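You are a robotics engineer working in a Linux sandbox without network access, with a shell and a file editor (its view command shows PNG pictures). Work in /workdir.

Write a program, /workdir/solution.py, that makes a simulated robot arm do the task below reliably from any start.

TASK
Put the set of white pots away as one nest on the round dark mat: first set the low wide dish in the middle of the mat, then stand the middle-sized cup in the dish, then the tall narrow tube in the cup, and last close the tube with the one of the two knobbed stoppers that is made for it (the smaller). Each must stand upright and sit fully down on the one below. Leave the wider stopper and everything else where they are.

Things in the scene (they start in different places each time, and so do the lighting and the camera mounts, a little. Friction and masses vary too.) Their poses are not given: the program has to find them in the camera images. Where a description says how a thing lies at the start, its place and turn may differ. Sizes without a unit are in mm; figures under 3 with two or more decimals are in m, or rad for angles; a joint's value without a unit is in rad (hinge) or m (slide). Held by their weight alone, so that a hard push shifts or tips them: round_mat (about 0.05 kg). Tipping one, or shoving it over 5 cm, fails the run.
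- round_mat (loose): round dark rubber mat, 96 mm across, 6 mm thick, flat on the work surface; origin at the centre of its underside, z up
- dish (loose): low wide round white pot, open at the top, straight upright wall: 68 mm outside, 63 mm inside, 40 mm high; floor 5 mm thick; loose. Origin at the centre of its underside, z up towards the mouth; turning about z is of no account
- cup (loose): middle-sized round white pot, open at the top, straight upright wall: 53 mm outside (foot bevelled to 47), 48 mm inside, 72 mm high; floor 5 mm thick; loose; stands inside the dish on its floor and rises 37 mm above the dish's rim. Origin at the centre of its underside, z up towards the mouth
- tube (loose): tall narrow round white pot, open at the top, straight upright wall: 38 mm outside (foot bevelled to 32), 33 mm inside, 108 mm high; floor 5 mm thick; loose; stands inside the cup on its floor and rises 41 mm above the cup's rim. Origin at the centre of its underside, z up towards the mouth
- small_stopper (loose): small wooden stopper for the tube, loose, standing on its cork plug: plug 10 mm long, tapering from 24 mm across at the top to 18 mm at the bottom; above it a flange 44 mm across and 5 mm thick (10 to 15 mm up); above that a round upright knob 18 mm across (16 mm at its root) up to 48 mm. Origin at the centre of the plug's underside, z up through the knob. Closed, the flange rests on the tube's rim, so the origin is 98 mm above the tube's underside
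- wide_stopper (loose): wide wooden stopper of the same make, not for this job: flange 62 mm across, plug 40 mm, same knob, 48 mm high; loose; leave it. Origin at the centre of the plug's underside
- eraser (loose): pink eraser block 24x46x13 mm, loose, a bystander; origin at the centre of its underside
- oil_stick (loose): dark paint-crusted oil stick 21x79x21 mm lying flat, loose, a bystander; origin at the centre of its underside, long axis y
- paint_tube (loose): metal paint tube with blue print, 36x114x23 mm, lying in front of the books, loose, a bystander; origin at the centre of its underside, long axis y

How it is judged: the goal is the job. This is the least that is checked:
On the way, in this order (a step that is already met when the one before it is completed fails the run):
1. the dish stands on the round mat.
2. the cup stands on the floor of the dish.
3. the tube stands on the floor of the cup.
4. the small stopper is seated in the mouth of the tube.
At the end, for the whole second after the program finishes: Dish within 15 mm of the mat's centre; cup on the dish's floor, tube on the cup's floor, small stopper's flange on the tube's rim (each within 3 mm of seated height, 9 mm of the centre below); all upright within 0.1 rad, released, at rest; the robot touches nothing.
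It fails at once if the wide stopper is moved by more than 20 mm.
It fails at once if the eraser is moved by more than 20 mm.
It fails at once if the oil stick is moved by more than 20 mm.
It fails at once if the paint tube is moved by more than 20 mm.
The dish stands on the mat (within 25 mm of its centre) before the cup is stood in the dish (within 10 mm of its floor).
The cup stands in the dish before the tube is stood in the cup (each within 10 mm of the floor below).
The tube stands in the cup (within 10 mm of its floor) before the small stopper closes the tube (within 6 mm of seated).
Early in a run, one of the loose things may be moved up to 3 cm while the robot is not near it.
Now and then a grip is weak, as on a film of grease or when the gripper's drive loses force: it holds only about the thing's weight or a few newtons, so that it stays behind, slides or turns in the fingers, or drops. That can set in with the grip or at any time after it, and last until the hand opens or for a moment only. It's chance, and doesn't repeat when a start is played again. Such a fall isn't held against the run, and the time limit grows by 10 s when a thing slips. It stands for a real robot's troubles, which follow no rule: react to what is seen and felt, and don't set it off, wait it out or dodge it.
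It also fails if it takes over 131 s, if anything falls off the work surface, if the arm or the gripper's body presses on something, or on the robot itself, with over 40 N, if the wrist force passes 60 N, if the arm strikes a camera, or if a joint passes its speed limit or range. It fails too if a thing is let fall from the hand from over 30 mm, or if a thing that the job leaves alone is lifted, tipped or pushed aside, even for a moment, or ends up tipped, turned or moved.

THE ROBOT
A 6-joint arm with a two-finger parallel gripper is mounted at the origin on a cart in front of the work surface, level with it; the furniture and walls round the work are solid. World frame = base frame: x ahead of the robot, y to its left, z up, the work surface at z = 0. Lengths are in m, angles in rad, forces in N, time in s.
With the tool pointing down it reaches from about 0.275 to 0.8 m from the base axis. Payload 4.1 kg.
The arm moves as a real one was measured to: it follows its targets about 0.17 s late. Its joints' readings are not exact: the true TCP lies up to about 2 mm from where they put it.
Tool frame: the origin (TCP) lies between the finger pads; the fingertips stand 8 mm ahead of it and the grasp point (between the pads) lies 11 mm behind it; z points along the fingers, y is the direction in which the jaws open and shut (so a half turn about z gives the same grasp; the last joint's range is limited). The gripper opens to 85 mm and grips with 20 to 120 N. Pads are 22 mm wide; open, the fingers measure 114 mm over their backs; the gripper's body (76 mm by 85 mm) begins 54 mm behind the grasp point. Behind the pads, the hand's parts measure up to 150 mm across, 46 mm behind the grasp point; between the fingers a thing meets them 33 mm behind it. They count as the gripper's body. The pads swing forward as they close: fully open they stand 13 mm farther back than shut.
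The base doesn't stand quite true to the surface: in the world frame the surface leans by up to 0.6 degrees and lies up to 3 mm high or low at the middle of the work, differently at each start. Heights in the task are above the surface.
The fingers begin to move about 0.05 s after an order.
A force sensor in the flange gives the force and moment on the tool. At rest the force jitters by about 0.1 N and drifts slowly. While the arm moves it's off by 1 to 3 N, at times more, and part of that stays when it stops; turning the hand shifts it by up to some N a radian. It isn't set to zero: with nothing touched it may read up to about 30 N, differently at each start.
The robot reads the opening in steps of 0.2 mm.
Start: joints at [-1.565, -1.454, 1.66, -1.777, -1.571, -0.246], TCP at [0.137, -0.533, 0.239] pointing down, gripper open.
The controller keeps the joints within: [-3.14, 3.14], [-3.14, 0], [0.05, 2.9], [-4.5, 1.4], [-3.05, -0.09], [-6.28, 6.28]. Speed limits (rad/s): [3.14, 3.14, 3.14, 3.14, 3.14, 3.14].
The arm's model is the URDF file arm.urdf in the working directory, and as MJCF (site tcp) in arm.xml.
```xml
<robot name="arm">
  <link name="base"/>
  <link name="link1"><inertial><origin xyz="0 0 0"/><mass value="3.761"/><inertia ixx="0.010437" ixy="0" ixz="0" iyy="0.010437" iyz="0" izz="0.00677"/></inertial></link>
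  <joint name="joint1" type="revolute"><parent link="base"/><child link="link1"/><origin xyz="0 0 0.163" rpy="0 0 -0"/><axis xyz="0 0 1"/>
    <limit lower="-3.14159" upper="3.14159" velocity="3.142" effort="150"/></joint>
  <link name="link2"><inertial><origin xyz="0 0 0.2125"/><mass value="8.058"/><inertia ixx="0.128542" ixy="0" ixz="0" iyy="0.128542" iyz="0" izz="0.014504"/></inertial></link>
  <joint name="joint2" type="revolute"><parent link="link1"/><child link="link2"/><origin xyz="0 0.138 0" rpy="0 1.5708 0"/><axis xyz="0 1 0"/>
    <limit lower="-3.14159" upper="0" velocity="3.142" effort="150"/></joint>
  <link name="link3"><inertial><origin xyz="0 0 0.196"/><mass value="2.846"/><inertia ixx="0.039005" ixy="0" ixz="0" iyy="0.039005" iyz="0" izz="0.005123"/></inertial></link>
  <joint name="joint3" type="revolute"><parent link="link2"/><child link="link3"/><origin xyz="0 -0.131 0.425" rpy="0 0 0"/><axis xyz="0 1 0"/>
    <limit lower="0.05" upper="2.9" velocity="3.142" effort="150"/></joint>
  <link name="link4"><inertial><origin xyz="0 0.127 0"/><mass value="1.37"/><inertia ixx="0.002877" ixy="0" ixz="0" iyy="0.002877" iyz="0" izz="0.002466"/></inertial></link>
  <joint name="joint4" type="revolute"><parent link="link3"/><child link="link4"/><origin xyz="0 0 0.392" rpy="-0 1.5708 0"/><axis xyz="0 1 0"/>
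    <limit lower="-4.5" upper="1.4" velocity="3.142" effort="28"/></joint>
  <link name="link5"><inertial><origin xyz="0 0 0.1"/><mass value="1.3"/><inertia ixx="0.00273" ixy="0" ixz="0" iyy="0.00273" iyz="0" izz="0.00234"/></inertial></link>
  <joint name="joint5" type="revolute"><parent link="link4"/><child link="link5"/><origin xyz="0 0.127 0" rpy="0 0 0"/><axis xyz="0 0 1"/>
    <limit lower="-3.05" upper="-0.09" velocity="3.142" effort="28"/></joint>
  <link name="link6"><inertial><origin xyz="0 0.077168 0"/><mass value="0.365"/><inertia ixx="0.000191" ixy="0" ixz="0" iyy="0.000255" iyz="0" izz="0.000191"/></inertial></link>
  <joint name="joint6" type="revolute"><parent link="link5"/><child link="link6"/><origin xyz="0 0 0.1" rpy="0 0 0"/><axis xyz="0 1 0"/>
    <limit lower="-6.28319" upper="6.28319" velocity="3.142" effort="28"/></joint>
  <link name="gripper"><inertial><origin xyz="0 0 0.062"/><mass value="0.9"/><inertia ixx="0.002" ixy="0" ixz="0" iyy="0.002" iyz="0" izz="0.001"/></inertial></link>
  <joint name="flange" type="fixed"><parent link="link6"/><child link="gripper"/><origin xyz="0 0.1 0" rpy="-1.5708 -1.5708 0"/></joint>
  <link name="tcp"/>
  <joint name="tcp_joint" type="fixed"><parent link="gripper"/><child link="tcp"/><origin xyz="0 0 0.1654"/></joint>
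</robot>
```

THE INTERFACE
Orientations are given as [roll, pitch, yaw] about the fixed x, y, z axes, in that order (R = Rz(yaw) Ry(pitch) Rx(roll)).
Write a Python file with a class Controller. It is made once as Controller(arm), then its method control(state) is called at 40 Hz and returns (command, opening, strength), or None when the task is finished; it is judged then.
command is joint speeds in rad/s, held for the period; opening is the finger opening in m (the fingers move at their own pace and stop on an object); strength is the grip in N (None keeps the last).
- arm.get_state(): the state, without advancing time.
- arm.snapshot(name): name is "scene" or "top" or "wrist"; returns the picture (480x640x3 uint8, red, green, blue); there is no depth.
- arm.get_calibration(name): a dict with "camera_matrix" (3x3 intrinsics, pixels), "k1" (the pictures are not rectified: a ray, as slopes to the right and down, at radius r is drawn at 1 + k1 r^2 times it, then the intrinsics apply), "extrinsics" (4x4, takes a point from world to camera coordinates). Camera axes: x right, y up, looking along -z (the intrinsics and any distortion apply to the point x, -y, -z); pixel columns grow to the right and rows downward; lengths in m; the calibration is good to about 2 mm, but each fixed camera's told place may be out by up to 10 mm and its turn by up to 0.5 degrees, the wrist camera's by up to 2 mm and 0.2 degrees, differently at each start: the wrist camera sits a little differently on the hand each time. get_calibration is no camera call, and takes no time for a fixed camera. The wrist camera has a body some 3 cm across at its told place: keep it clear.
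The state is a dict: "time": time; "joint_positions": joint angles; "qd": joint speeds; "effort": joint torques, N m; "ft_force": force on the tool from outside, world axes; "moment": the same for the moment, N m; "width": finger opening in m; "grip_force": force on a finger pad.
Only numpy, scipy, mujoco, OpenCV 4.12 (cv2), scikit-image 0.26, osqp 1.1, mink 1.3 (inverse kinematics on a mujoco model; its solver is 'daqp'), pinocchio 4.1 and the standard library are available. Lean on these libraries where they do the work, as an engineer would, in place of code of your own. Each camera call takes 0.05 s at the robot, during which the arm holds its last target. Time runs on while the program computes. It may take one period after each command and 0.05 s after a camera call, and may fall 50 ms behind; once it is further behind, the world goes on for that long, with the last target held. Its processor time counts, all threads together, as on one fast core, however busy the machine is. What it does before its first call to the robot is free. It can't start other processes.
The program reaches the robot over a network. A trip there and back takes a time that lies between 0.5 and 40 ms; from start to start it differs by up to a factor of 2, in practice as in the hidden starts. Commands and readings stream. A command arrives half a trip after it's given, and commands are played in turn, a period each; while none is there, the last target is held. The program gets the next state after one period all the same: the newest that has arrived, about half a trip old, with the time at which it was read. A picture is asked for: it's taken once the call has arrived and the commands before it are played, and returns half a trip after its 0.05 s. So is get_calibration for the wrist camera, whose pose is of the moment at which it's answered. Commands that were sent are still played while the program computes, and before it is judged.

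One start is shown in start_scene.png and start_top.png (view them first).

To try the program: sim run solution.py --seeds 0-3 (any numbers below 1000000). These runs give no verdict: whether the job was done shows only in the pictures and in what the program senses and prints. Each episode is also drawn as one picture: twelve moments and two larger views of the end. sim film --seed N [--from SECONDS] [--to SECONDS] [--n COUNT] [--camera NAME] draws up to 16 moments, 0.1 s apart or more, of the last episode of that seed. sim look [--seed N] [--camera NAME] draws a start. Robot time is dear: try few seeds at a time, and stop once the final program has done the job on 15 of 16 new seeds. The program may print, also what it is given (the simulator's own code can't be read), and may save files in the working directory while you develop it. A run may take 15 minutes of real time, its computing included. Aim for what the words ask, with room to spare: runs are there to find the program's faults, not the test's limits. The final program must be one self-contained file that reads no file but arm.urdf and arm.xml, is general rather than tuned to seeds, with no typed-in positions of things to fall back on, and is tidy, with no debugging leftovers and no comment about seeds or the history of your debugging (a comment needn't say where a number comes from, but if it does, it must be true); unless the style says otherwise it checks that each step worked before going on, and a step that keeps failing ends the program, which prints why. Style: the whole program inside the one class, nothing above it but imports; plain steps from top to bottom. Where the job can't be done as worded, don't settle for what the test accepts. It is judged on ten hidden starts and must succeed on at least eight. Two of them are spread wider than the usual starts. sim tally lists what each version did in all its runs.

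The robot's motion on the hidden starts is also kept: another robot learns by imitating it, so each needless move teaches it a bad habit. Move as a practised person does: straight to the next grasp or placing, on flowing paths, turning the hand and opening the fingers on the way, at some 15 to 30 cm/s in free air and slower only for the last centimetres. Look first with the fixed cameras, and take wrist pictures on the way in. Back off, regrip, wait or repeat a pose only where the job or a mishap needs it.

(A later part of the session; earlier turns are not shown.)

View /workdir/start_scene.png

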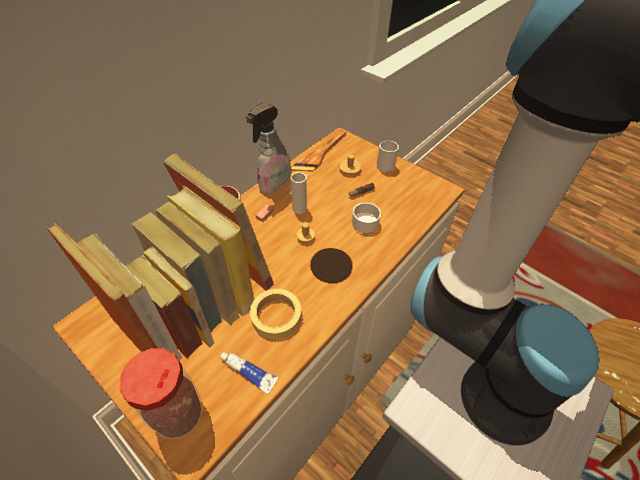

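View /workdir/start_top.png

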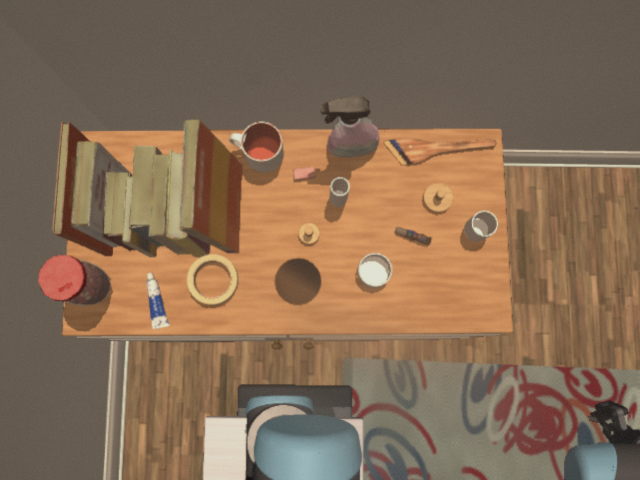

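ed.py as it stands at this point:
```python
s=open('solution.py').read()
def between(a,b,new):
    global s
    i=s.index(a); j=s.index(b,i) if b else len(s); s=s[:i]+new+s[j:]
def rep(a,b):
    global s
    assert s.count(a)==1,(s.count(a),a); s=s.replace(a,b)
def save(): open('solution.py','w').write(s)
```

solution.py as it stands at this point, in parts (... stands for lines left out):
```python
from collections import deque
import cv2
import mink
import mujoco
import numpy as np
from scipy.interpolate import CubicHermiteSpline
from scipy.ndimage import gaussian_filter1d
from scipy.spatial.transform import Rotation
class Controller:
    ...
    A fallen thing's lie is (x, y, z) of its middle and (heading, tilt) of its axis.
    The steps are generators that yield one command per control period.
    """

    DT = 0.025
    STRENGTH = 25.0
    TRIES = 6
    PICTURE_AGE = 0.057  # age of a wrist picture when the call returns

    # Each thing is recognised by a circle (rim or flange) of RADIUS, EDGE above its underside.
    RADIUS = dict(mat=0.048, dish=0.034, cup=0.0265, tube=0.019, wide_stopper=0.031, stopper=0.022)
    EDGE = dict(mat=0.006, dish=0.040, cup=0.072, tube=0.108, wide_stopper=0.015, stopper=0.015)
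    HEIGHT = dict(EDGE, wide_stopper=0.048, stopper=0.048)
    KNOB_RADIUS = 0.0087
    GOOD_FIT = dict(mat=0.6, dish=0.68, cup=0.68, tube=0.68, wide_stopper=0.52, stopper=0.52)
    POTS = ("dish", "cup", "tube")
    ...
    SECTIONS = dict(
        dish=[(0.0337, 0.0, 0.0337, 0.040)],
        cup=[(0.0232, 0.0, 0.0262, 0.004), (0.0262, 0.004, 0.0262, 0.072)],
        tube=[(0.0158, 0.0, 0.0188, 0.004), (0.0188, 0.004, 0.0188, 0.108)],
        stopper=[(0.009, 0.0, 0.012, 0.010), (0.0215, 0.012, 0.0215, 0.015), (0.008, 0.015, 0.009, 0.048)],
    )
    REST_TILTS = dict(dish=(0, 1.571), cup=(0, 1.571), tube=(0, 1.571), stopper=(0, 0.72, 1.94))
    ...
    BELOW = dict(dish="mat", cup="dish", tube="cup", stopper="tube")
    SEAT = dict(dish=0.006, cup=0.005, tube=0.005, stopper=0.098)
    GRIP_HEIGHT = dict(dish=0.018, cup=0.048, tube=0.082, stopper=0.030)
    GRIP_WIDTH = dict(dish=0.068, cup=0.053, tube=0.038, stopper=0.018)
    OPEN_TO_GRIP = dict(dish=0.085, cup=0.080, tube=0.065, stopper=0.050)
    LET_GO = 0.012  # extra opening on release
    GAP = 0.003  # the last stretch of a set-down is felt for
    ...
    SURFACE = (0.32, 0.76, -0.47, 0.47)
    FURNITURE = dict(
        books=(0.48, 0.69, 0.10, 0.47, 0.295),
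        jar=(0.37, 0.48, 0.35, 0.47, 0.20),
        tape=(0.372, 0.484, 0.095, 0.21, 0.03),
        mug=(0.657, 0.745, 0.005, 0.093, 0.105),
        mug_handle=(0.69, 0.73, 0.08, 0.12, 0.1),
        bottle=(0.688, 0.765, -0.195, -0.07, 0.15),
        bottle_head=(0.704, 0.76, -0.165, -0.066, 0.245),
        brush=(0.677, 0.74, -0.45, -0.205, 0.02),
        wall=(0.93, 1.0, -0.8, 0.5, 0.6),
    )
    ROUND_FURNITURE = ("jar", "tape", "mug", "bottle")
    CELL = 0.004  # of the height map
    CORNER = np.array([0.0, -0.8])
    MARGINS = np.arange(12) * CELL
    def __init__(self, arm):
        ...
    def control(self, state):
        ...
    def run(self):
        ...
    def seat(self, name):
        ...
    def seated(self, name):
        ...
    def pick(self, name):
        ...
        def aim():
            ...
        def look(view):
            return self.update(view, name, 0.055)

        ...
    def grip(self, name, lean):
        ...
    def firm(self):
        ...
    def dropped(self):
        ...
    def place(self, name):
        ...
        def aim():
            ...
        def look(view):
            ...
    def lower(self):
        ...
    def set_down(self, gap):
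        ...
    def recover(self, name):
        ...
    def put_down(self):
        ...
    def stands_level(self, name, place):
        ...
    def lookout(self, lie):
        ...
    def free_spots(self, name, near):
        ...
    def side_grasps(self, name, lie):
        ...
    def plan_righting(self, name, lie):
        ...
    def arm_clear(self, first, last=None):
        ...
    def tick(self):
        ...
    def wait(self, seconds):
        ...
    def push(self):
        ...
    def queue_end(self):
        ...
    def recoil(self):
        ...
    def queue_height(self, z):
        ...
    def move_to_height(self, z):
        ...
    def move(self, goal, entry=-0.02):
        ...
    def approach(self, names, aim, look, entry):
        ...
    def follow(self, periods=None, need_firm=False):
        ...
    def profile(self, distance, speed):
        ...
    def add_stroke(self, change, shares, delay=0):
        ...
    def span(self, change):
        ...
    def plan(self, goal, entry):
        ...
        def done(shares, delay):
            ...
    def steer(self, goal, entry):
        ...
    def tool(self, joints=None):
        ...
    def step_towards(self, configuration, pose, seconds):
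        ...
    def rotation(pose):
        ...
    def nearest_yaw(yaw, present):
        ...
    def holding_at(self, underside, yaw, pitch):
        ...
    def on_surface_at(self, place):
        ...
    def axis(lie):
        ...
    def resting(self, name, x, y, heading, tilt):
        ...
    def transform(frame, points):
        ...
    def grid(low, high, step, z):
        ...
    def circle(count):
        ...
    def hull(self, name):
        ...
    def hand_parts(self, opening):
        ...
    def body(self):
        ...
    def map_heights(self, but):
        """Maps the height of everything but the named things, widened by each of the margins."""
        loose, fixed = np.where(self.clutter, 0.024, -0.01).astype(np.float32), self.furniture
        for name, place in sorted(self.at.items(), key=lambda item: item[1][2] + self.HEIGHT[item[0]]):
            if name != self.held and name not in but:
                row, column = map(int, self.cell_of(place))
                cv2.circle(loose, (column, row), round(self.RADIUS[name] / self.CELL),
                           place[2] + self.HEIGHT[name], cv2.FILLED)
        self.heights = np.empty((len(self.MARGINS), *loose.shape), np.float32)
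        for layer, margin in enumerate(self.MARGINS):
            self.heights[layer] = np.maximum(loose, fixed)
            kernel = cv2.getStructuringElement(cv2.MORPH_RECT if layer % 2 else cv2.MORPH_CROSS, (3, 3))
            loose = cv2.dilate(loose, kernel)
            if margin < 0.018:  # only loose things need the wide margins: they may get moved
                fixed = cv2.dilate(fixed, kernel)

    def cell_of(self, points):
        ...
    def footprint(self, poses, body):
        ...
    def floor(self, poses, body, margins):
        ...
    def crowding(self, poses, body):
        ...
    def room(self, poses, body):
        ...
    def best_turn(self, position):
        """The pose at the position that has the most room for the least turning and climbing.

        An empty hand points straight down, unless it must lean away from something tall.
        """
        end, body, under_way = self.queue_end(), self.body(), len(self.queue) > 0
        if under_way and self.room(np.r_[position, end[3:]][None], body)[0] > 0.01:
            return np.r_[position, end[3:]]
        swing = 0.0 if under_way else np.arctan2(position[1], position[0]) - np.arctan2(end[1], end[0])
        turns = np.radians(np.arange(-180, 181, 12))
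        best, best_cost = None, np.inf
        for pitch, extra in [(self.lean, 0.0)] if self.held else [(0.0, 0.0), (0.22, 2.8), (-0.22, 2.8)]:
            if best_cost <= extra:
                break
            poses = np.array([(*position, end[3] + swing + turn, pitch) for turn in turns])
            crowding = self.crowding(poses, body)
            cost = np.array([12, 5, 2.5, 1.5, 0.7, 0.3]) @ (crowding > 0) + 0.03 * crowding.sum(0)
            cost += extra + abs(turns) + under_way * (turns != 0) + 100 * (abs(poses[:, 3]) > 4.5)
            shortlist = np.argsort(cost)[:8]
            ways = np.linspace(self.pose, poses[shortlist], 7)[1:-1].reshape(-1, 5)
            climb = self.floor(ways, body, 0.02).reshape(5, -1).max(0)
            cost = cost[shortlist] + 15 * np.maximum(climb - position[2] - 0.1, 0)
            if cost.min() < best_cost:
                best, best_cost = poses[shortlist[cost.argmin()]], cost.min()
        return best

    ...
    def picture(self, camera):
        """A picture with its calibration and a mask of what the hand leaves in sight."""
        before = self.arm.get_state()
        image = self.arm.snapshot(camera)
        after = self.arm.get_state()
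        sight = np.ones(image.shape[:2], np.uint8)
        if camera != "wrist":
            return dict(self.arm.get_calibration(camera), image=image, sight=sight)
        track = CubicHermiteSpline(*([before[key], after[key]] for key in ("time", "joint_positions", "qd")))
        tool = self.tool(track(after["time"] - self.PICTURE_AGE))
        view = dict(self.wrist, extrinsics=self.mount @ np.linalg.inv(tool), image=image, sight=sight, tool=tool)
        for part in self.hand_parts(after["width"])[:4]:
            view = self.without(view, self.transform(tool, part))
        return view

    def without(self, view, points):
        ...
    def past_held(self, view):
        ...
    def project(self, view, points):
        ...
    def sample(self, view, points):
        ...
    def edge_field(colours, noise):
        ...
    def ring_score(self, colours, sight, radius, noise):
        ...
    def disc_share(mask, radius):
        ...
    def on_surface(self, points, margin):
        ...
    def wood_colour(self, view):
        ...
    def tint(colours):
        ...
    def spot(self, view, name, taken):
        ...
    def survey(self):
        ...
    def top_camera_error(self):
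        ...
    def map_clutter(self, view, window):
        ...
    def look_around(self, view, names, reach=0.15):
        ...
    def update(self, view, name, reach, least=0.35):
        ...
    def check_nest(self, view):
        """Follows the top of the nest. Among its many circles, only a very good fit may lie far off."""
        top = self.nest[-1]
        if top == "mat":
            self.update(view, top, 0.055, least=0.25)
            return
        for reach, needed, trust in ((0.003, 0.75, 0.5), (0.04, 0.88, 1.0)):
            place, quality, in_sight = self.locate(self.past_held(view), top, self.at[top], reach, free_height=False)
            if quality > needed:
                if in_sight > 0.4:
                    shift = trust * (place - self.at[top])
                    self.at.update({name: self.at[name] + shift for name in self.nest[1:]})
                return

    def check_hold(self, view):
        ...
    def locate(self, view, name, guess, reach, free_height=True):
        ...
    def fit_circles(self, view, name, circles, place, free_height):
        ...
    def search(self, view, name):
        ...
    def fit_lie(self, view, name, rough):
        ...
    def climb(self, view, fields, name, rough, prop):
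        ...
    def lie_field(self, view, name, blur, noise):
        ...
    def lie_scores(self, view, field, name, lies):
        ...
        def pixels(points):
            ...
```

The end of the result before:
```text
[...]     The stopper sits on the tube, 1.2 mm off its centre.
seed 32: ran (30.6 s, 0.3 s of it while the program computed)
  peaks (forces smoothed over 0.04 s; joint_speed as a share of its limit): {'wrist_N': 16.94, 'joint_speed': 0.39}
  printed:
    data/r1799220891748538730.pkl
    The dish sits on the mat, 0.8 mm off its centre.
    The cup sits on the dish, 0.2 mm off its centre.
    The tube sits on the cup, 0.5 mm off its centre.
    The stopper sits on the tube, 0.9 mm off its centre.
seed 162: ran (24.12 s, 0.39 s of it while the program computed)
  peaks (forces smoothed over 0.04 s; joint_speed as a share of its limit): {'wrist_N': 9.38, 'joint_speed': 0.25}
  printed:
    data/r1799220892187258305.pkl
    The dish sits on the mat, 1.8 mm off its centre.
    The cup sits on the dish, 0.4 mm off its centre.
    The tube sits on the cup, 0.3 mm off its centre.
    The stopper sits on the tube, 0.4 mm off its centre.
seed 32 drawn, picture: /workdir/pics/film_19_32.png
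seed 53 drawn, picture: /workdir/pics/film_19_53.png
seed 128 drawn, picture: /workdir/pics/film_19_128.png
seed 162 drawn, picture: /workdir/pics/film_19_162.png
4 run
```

```bash
cd /workdir; python rep.py data/r1799220892204197758.pkl; cp a.png a1.png; cp m.png m2.png; python rep.py data/r1799220891748538730.pkl | grep -E "PLAN|cpu"; cp a.png a2.png;  python rep.py data/r1799220891874128384.pkl | grep -E "PLAN|cpu"; python -c "
import cv2,numpy as np
cv2.imwrite('a.png',np.vstack([cv2.resize(cv2.imread(f),(1800,600),interpolation=cv2.INTER_AREA) for f in ('a1.png','a2.png','a.png')]))"
```

View /workdir/a.png

View /workdir/m2.png

```text
0.00 PLAN [ 0.598  -0.346   0.018  -0.5246  0.    ] (0, 100) 122 room [0.02] top 0.239
2.73   pic1 dish              [ 597.9 -350.5    0.9] d [-0.1 -4.5  0.9] cover 0.94/1.00
3.04   pic2 dish              [ 599.2 -349.5   -0.8] d [ 1.3  1.  -1.8] cover 0.97/1.00
3.92 PLAN [ 0.5312 -0.2475  0.0266 -0.4325  0.    ] (8, 47) 59 room [0.02] top 0.072
4.84   pic3 mat               [ 534.  -249.1   -0.8] d [ 2.9 -1.6  0. ] cover 0.88/0.17
4.84   pic3 dish         HANG [-0.1  1.3 18.6] d [-0.6 -1.2 -0.2] cover 0.97/0.70
4.84   pic3 tube              [ 451.2 -203.5   -0.8] d [0. 0. 0.] cover 0.00/0.00
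5.16   pic4 mat               [ 533.  -248.    -0.4] d [ 1.8 -0.5  0.4] cover 1.00/0.58
5.16   pic4 dish         HANG [-0.1  1.4 18.7] d [-0.  -0.  -0.1] cover 0.99/0.71
6.28   pic5 dish              [ 533.1 -248.1    5.6] d [ 0.3 -0.1  0.1] cover 0.96/0.95
6.28 PLAN [ 0.3801 -0.3997  0.0474 -0.81    0.    ] (10, 64) 84 room [0.02] top 0.119
7.70   pic6 cup               [ 379.2 -398.5   -0.8] d [-0.8  1.2 -0.2] cover 0.99/0.84
8.02   pic7 cup               [ 378.3 -399.7   -0. ] d [-0.9 -1.1  0.8] cover 0.99/1.00
8.92 PLAN [ 0.5333 -0.2482  0.0621 -0.4327  0.    ] (10, 64) 89 room [0.02] top 0.184
10.27   pic8 dish              [ 532.9 -248.8    5.6] d [-0.2 -0.7  0. ] cover 0.87/0.81
10.27   pic8 cup          HANG [-0.2  1.4 48.9] d [-0.6 -1.3 -0.5] cover 1.00/0.68
10.27   pic8 tube              [ 450.6 -201.7   -0.4] d [-0.5  2.   0. ] cover 1.00/0.16
10.58   pic9 dish              [ 533.7 -247.5    5.6] d [0.7 0.9 0. ] cover 0.89/0.56
10.58   pic9 cup          HANG [-0.1  1.4 48.9] d [ 0.  -0.1  0. ] cover 1.00/0.68
12.03   pic10 cup               [ 533.7 -248.2   10.4] d [ 0.4 -0.4  0. ] cover 1.00/0.95
12.03 PLAN [ 0.4512 -0.2037  0.0816 -0.424   0.    ] (11, 46) 67 room [0.02] top 0.154
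13.00   pic11 tube              [ 452.5 -201.8   -1.1] d [ 1.3  1.9 -0.7] cover 0.98/1.00
13.00   pic11 wide_stopper      [455.1 -63.2  -0.8] d [5.2 2.4 0. ] cover 0.92/0.19
13.32   pic12 tube              [ 451.4 -201.6   -0.4] d [-1.1  0.2  0.7] cover 0.99/1.00
14.27 PLAN [ 0.5337 -0.2483  0.1006 -0.4393  0.    ] (13, 48) 81 room [0.02] top 0.205
15.22   pic13 cup               [ 533.  -247.3   10.4] d [-0.7  0.9  0. ] cover 0.90/0.97
15.22   pic13 tube         HANG [-0.6  1.4 82.4] d [-1.1 -1.1 -0.2] cover 1.00/0.58
15.53   pic14 cup               [ 534.2 -247.6   10.4] d [0.9 0.2 0. ] cover 0.87/0.62
15.53   pic14 tube         HANG [-0.6  1.4 82.5] d [-0.1  0.  -0.1] cover 1.00/0.58
17.23   pic15 tube              [ 534.3 -248.1   15.2] d [ 0.6 -0.4  0.2] cover 0.97/1.00
17.23 PLAN [ 0.6613 -0.0476  0.0296 -3.0113  0.22  ] (13, 99) 138 room [0.004] top 0.238
19.52   pic16 stopper           [656.6 -45.7  -0.4] d [-4.7  1.9  0. ] cover 0.66/1.00
19.84   pic17 stopper           [657.8 -44.6  -1. ] d [ 1.2  1.1 -0.6] cover 0.78/1.00
21.27 PLAN [ 0.5343 -0.2481  0.1463 -3.3782  0.22  ] (15, 73) 87 room [0.02] top 0.196
22.84   pic18 tube              [ 532.4 -242.3   15.2] d [-1.9  5.8  0. ] cover 1.00/1.00
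22.84   pic18 stopper      HANG [ 7.4  1.3 29.1] d [-0.6  1.4  0.1] cover 0.67/0.55
23.16   pic19 tube              [ 532.  -243.8   15.2] d [-1.4  1.3  0. ] cover 1.00/0.75
23.16   pic19 stopper      HANG [ 8.1  1.4 27. ] d [-1.1  0.4  1.9] cover 0.72/0.54
23.51   pic20 stopper      HANG [ 7.5  1.4 28.9] d [ 1.  -0.3 -1.7] cover 0.67/0.55
24.93   pic21 stopper           [ 533.6 -245.2  113. ] d [ 0.2 -0.2 -0.1] cover 0.64/0.76
cpu [(0.0, 0.419), (4.8, 0.043), (10.3, 0.039), (12.0, 0.027), (13.0, 0.031), (19.5, 0.055), (19.8, 0.029), (22.8, 0.032), (23.2, 0.039), (23.5, 0.025), (24.9, 0.04)]
0.00 PLAN [ 0.544  -0.042   0.018  -1.3337  0.    ] (0, 123) 145 room [0.02] top 0.239
3.12 PLAN [ 0.5358 -0.0883  0.024  -1.3337  0.    ] (0, 23) 41 room [0.02] top 0.114
3.78 PLAN [ 0.5363 -0.0873  0.0217 -1.962   0.    ] (0, 37) 55 room [0.02] top 0.082
5.49 PLAN [ 0.4864 -0.2338  0.0318 -2.2487  0.    ] (7, 51) 63 room [0.02] top 0.073
7.72 PLAN [ 0.5184  0.0362  0.0533 -2.1532  0.22  ] (10, 73) 93 room [0.012] top 0.125
10.64 PLAN [ 0.4856 -0.2314  0.0662 -2.6708  0.22  ] (10, 73) 96 room [0.02] top 0.141
13.94 PLAN [ 0.6094  0.0301  0.0853 -1.9689  0.    ] (12, 78) 98 room [0.008] top 0.159
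16.07 PLAN [ 0.6091  0.0317  0.0853 -2.1783  0.22  ] (22, 51) 97 room [0.012] top 0.269
18.95 PLAN [ 0.4854 -0.2311  0.1052 -2.6748  0.22  ] (12, 78) 112 room [0.02] top 0.212
22.80 PLAN [ 0.3772 -0.2935  0.0323 -2.8941  0.    ] (13, 53) 74 room [0.02] top 0.162
25.31 PLAN [ 0.4859 -0.2313  0.1508 -2.6826  0.    ] (18, 57) 71 room [0.02] top 0.199
cpu [(0.0, 0.302), (3.1, 0.055), (3.8, 0.033), (6.5, 0.065), (6.8, 0.029), (7.7, 0.035), (9.4, 0.044), (9.7, 0.029), (12.2, 0.05), (13.9, 0.046), (15.7, 0.037), (16.1, 0.026), (20.6, 0.084), (24.0, 0.068), (24.3, 0.039), (26.5, 0.066)]
0.00 PLAN [ 0.648  -0.048   0.018   0.3449 -0.22  ] (0, 134) 159 room [0.004] top 0.239
3.77 PLAN [ 0.65   -0.0406  0.021   0.1355 -0.22  ] (17, 38) 66 room [0.008] top 0.138
5.76 PLAN [ 0.5462 -0.2186  0.0304 -0.183  -0.22  ] (22, 75) 90 room [0.02] top 0.157
8.93 PLAN [ 0.4169 -0.1883  0.051  -0.438   0.    ] (10, 51) 71 room [0.02] top 0.123
11.23 PLAN [ 0.5481 -0.2179  0.0652 -0.3914  0.    ] (8, 49) 72 room [0.02] top 0.14
13.97 PLAN [ 0.5498 -0.0301  0.0845 -0.0681  0.    ] (12, 62) 82 room [0.02] top 0.158
16.58 PLAN [ 0.5484 -0.2179  0.1035 -0.3732 -0.    ] (9, 57) 91 room [0.02] top 0.21
18.23 PLAN [ 0.5484 -0.2178  0.1034 -0.3729 -0.    ] (10, 58) 92 room [0.02] top 0.21
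21.46 PLAN [ 0.4305 -0.2738  0.0248 -0.5632  0.    ] (12, 52) 74 room [0.02] top 0.16
23.89 PLAN [ 0.5489 -0.2166  0.1491 -0.3752 -0.    ] (16, 56) 70 room [0.02] top 0.197
cpu [(0.0, 0.315), (3.5, 0.05), (3.8, 0.027), (7.4, 0.066), (8.9, 0.03), (10.0, 0.044), (12.2, 0.044), (14.0, 0.033), (19.4, 0.028), (21.5, 0.029), (25.0, 0.028), (26.7, 0.027)]
```

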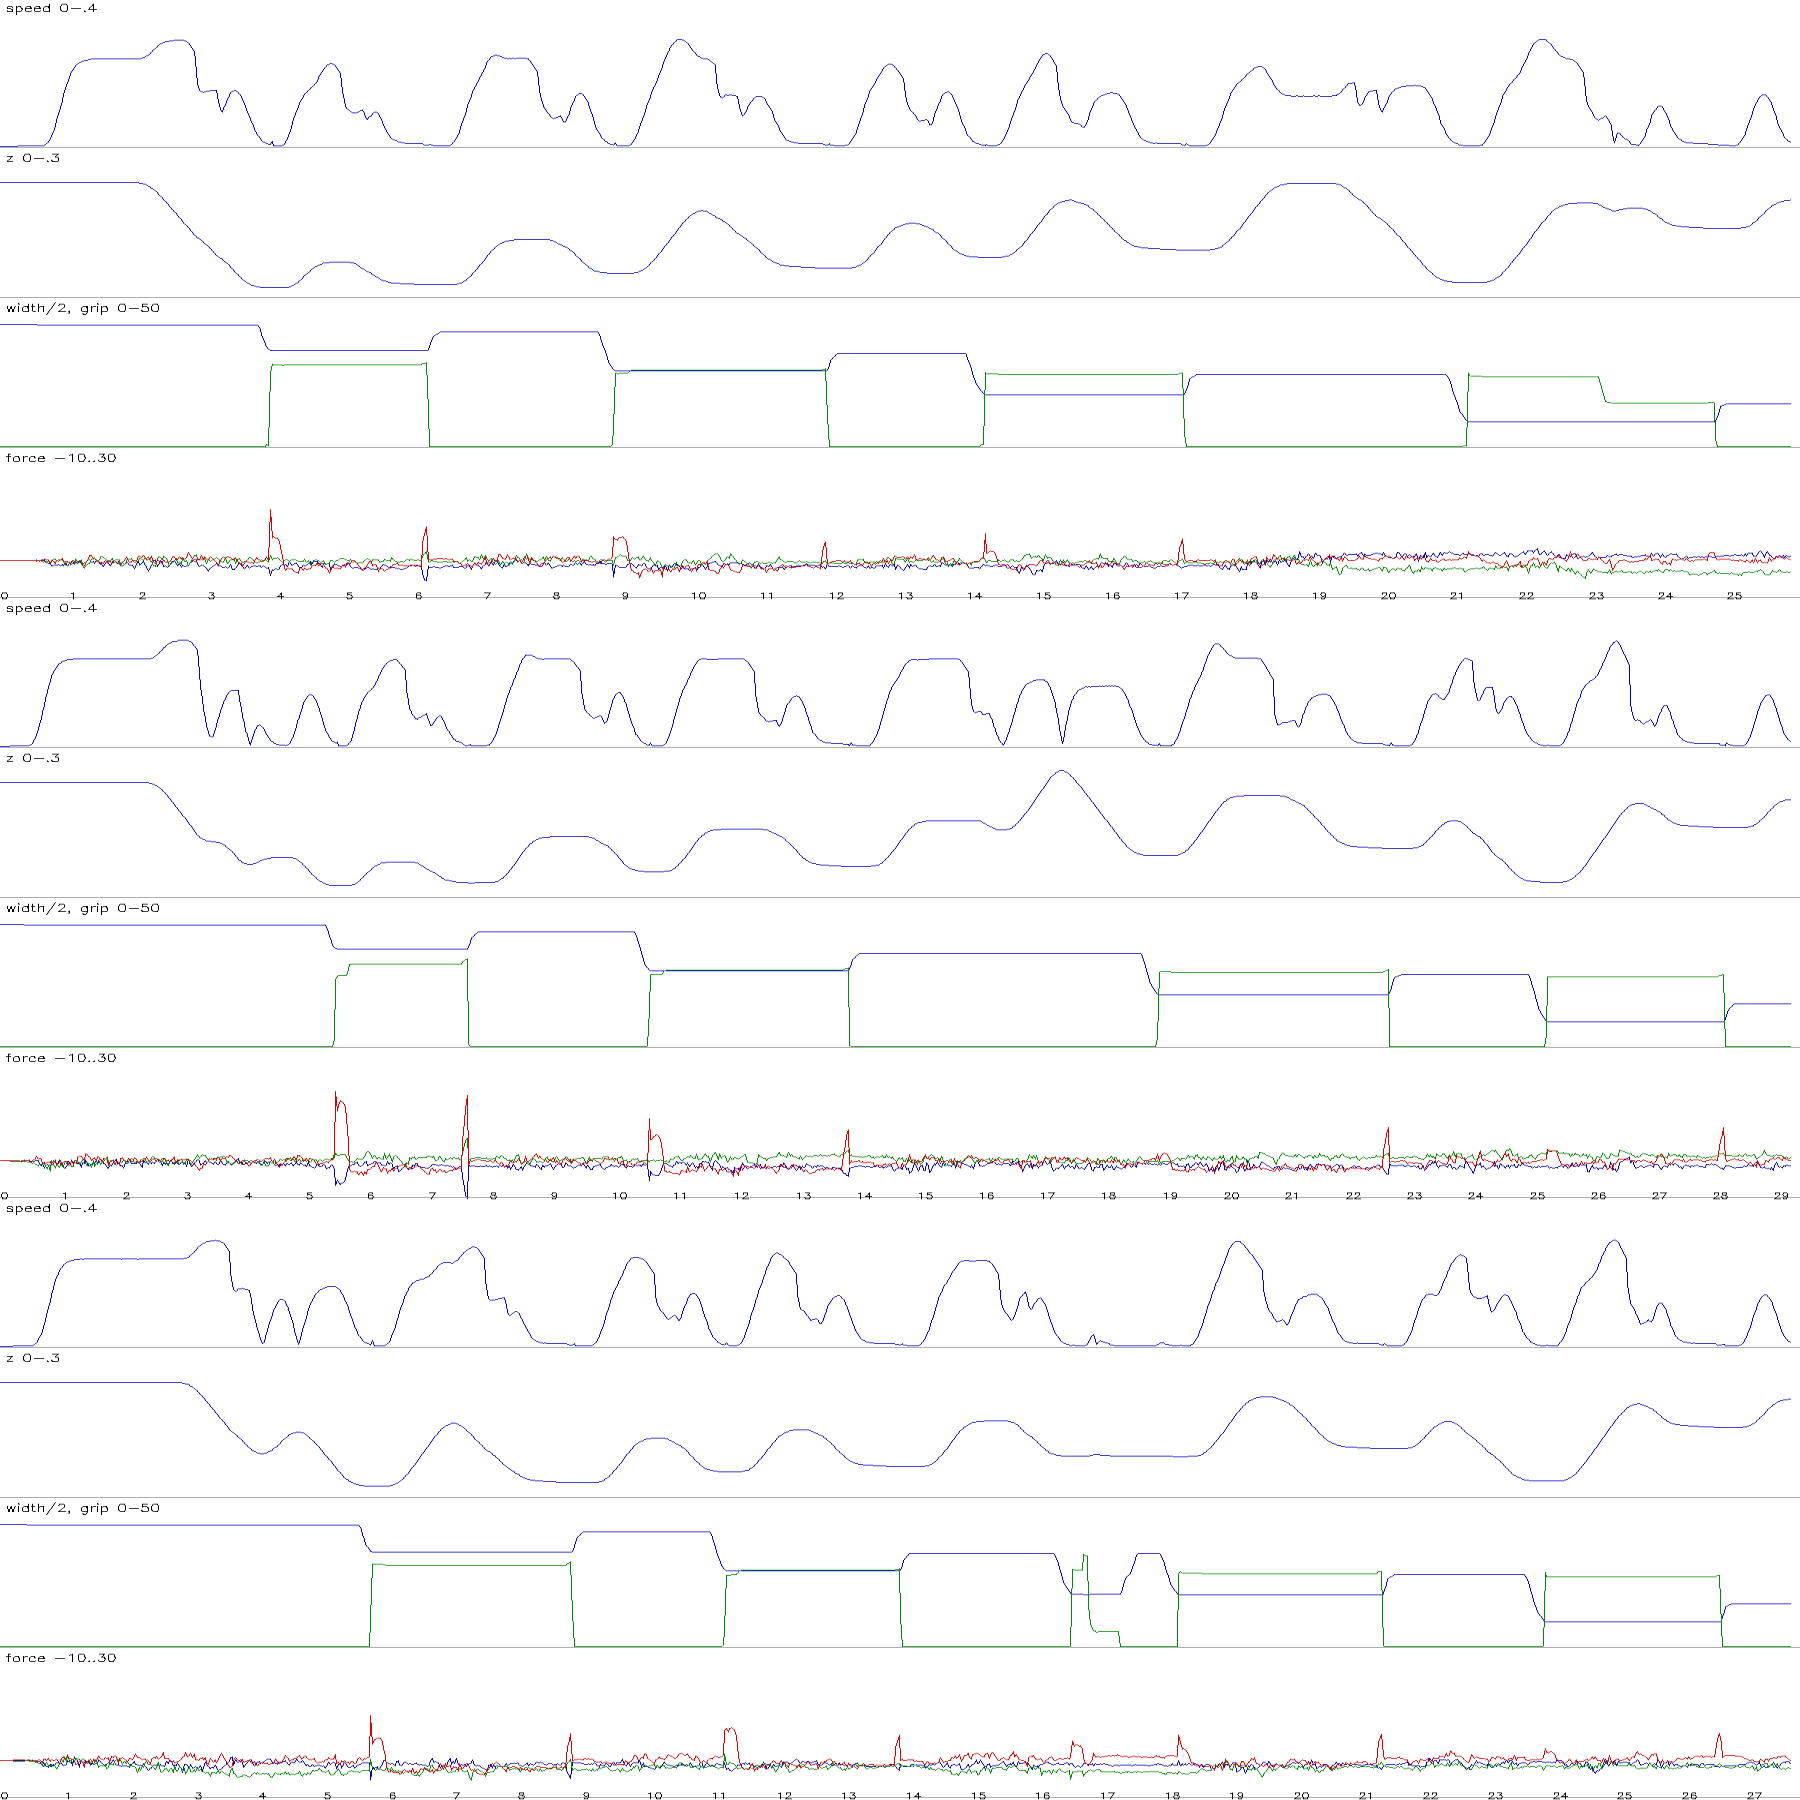

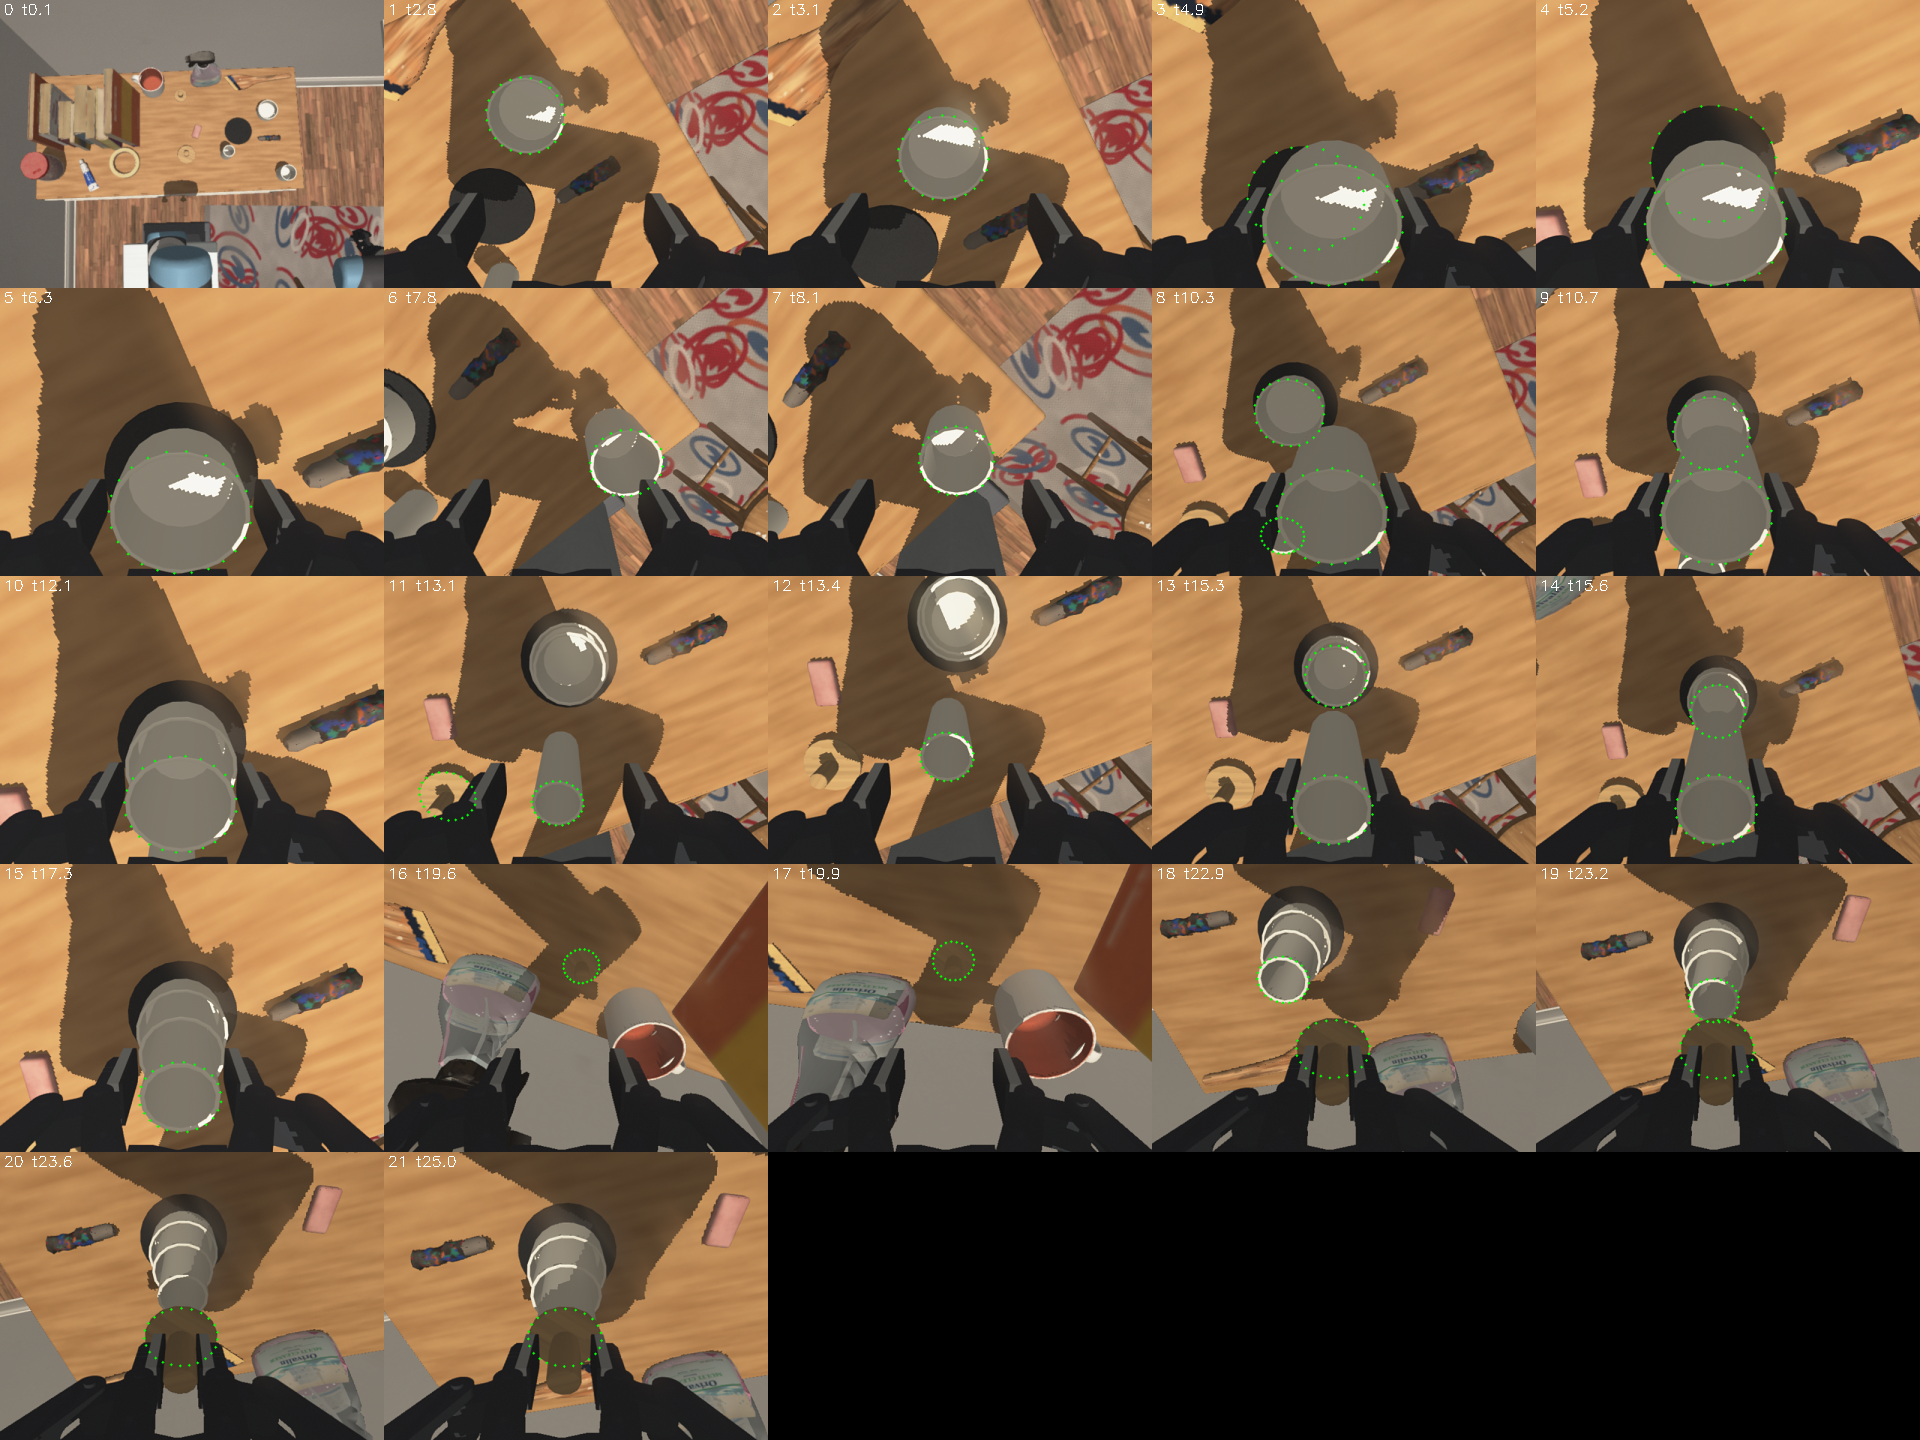

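```bash
cd /workdir; python - <<'E'
from ed import *
rep("body)[0] > 0.01:\n            return np.r_[position, end[3:]]","body)[0] > 0:\n            return np.r_[position, end[3:]]")
rep("under_way * (turns != 0)","4 * under_way * ((turns != 0) | (abs(pitch - end[4]) > 0.1))")
rep("cost += extra + abs(turns)","cost += extra * (not under_way) + abs(turns)")
rep('''        loose, fixed = np.where(self.clutter, 0.024, -0.01).astype(np.float32), self.furniture
''','''        clutter_top = self.on_surface_at(self.at[but[-1]])[2] + 0.023
        loose, fixed = np.where(self.clutter, clutter_top, -0.01).astype(np.float32), self.furniture
''')
import ed
ed.s=ed.s.replace("view, name, 0.055)","view, name, self.REACH)").replace("< 0.055:","< self.REACH:").replace("top, 0.055,","top, self.REACH,")
rep("    PICTURE_AGE","    REACH = 0.06  # how far a thing may be from where the top camera saw it\n    PICTURE_AGE")
rep("for reach, needed, trust in ((0.003, 0.75, 0.5), (0.04, 0.88, 1.0)):","for reach, needed, trust, movers in ((0.003, 0.75, 0.6, self.nest), (0.04, 0.88, 1.0, self.nest[1:])):")
rep("for name in self.nest[1:]})","for name in movers})")
save()
E
cat > tumble.py <<'E'
    _todo = dict(cup=0.038, tube=0.032, stopper=0.024)
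    def place(s, name):
        if name not in s._todo: return (yield from super().place(name))
        off = s._todo[name]; s._todo = {k: v for k, v in s._todo.items() if k != name}
        b = s.BELOW[name]; s.map_heights(s.nest); c = s.at[b]
        def free(d):
            P = np.array([(*(c + d * r)[:2], 0, 0, 0) for r in (.08, .12, .16, .2, .24)])
            return s.on_surface(P, .08).sum() + (s.room(P, .04 * s.circle(16)) > 0).sum()
        d = max(s.circle(16), key=free)
        spot = c + d * off + (0, 0, s.HEIGHT[b] + .003)
        tr = yield from s.move(s.holding_at(spot, s.best_turn(spot + (0, 0, s.hang[2]))[3], s.lean), .01)
        if tr: return tr
        yield from s.set_down(.003); s.opening = .085; yield from s.move_to_height(s.pose[2] + .06); yield from s.wait(.3)
        return 'TEST: left on the rim on purpose'
E
cat solution.py wrap.py tumble.py > dev2.py; sim run dev2.py --seeds 8-10
```

```text
seed 8: ran (83.71 s, 6.29 s of it while the program computed)
  peaks (forces smoothed over 0.04 s; joint_speed as a share of its limit): {'wrist_N': 15.7, 'joint_speed': 0.45}
  printed:
    data/r1799221119761409440.pkl
    cup: TEST: left on the rim on purpose
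       (t=12.28)
    tube: TEST: left on the rim on purpose
       (t=45.41)
    stopper: TEST: left on the rim on purpose
       (t=72.18)
    stopper: lies where the hand cannot get at it
       (t=79.21)
    The dish sits on the mat, 0.2 mm off its centre.
    The cup sits on the dish, 0.2 mm off its centre.
    The tube sits on the cup, 0.4 mm off its centre.
    The stopper sits on the tube, 4.9 mm off its centre.
seed 9: ran (115.32 s, 18.12 s of it while the program computed)
  peaks (forces smoothed over 0.04 s; joint_speed as a share of its limit): {'wrist_N': 10.55, 'joint_speed': 0.42}
  printed:
    data/r1799221119759829075.pkl
    cup: TEST: left on the rim on purpose
       (t=13.40)
    tube: TEST: left on the rim on purpose
       (t=39.41)
    stopper: TEST: left on the rim on purpose
       (t=67.64)
    stopper: cannot be found
       (t=75.22)
    stopper: cannot be found
       (t=84.53)
    stopper: cannot be found
       (t=93.72)
    stopper: cannot be found
       (t=102.86)
    stopper: cannot be found
    Giving up: the stopper is not on the tube after 6 tries.
seed 10: ran (85.03 s, 8.63 s of it while the program computed)
  peaks (forces smoothed over 0.04 s; joint_speed as a share of its limit): {'wrist_N': 9.64, 'joint_speed': 0.37}
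  printed:
    data/r1799221119796897425.pkl
    cup: TEST: left on the rim on purpose
       (t=13.38)
    tube: TEST: left on the rim on purpose
       (t=40.99)
    tube: lies where the hand cannot get at it
       (t=48.41)
    tube: lies where the hand cannot get at it
       (t=56.98)
    tube: lies where the hand cannot get at it
       (t=65.53)
    tube: lies where the hand cannot get at it
       (t=73.97)
    tube: lies where the hand cannot get at it
    Giving up: the tube is not on the cup after 6 tries.
seed 8 drawn, picture: /workdir/pics/film_22_8.png
seed 9 drawn, picture: /workdir/pics/film_22_9.png
seed 10 drawn, picture: /workdir/pics/film_22_10.png
3 run
```

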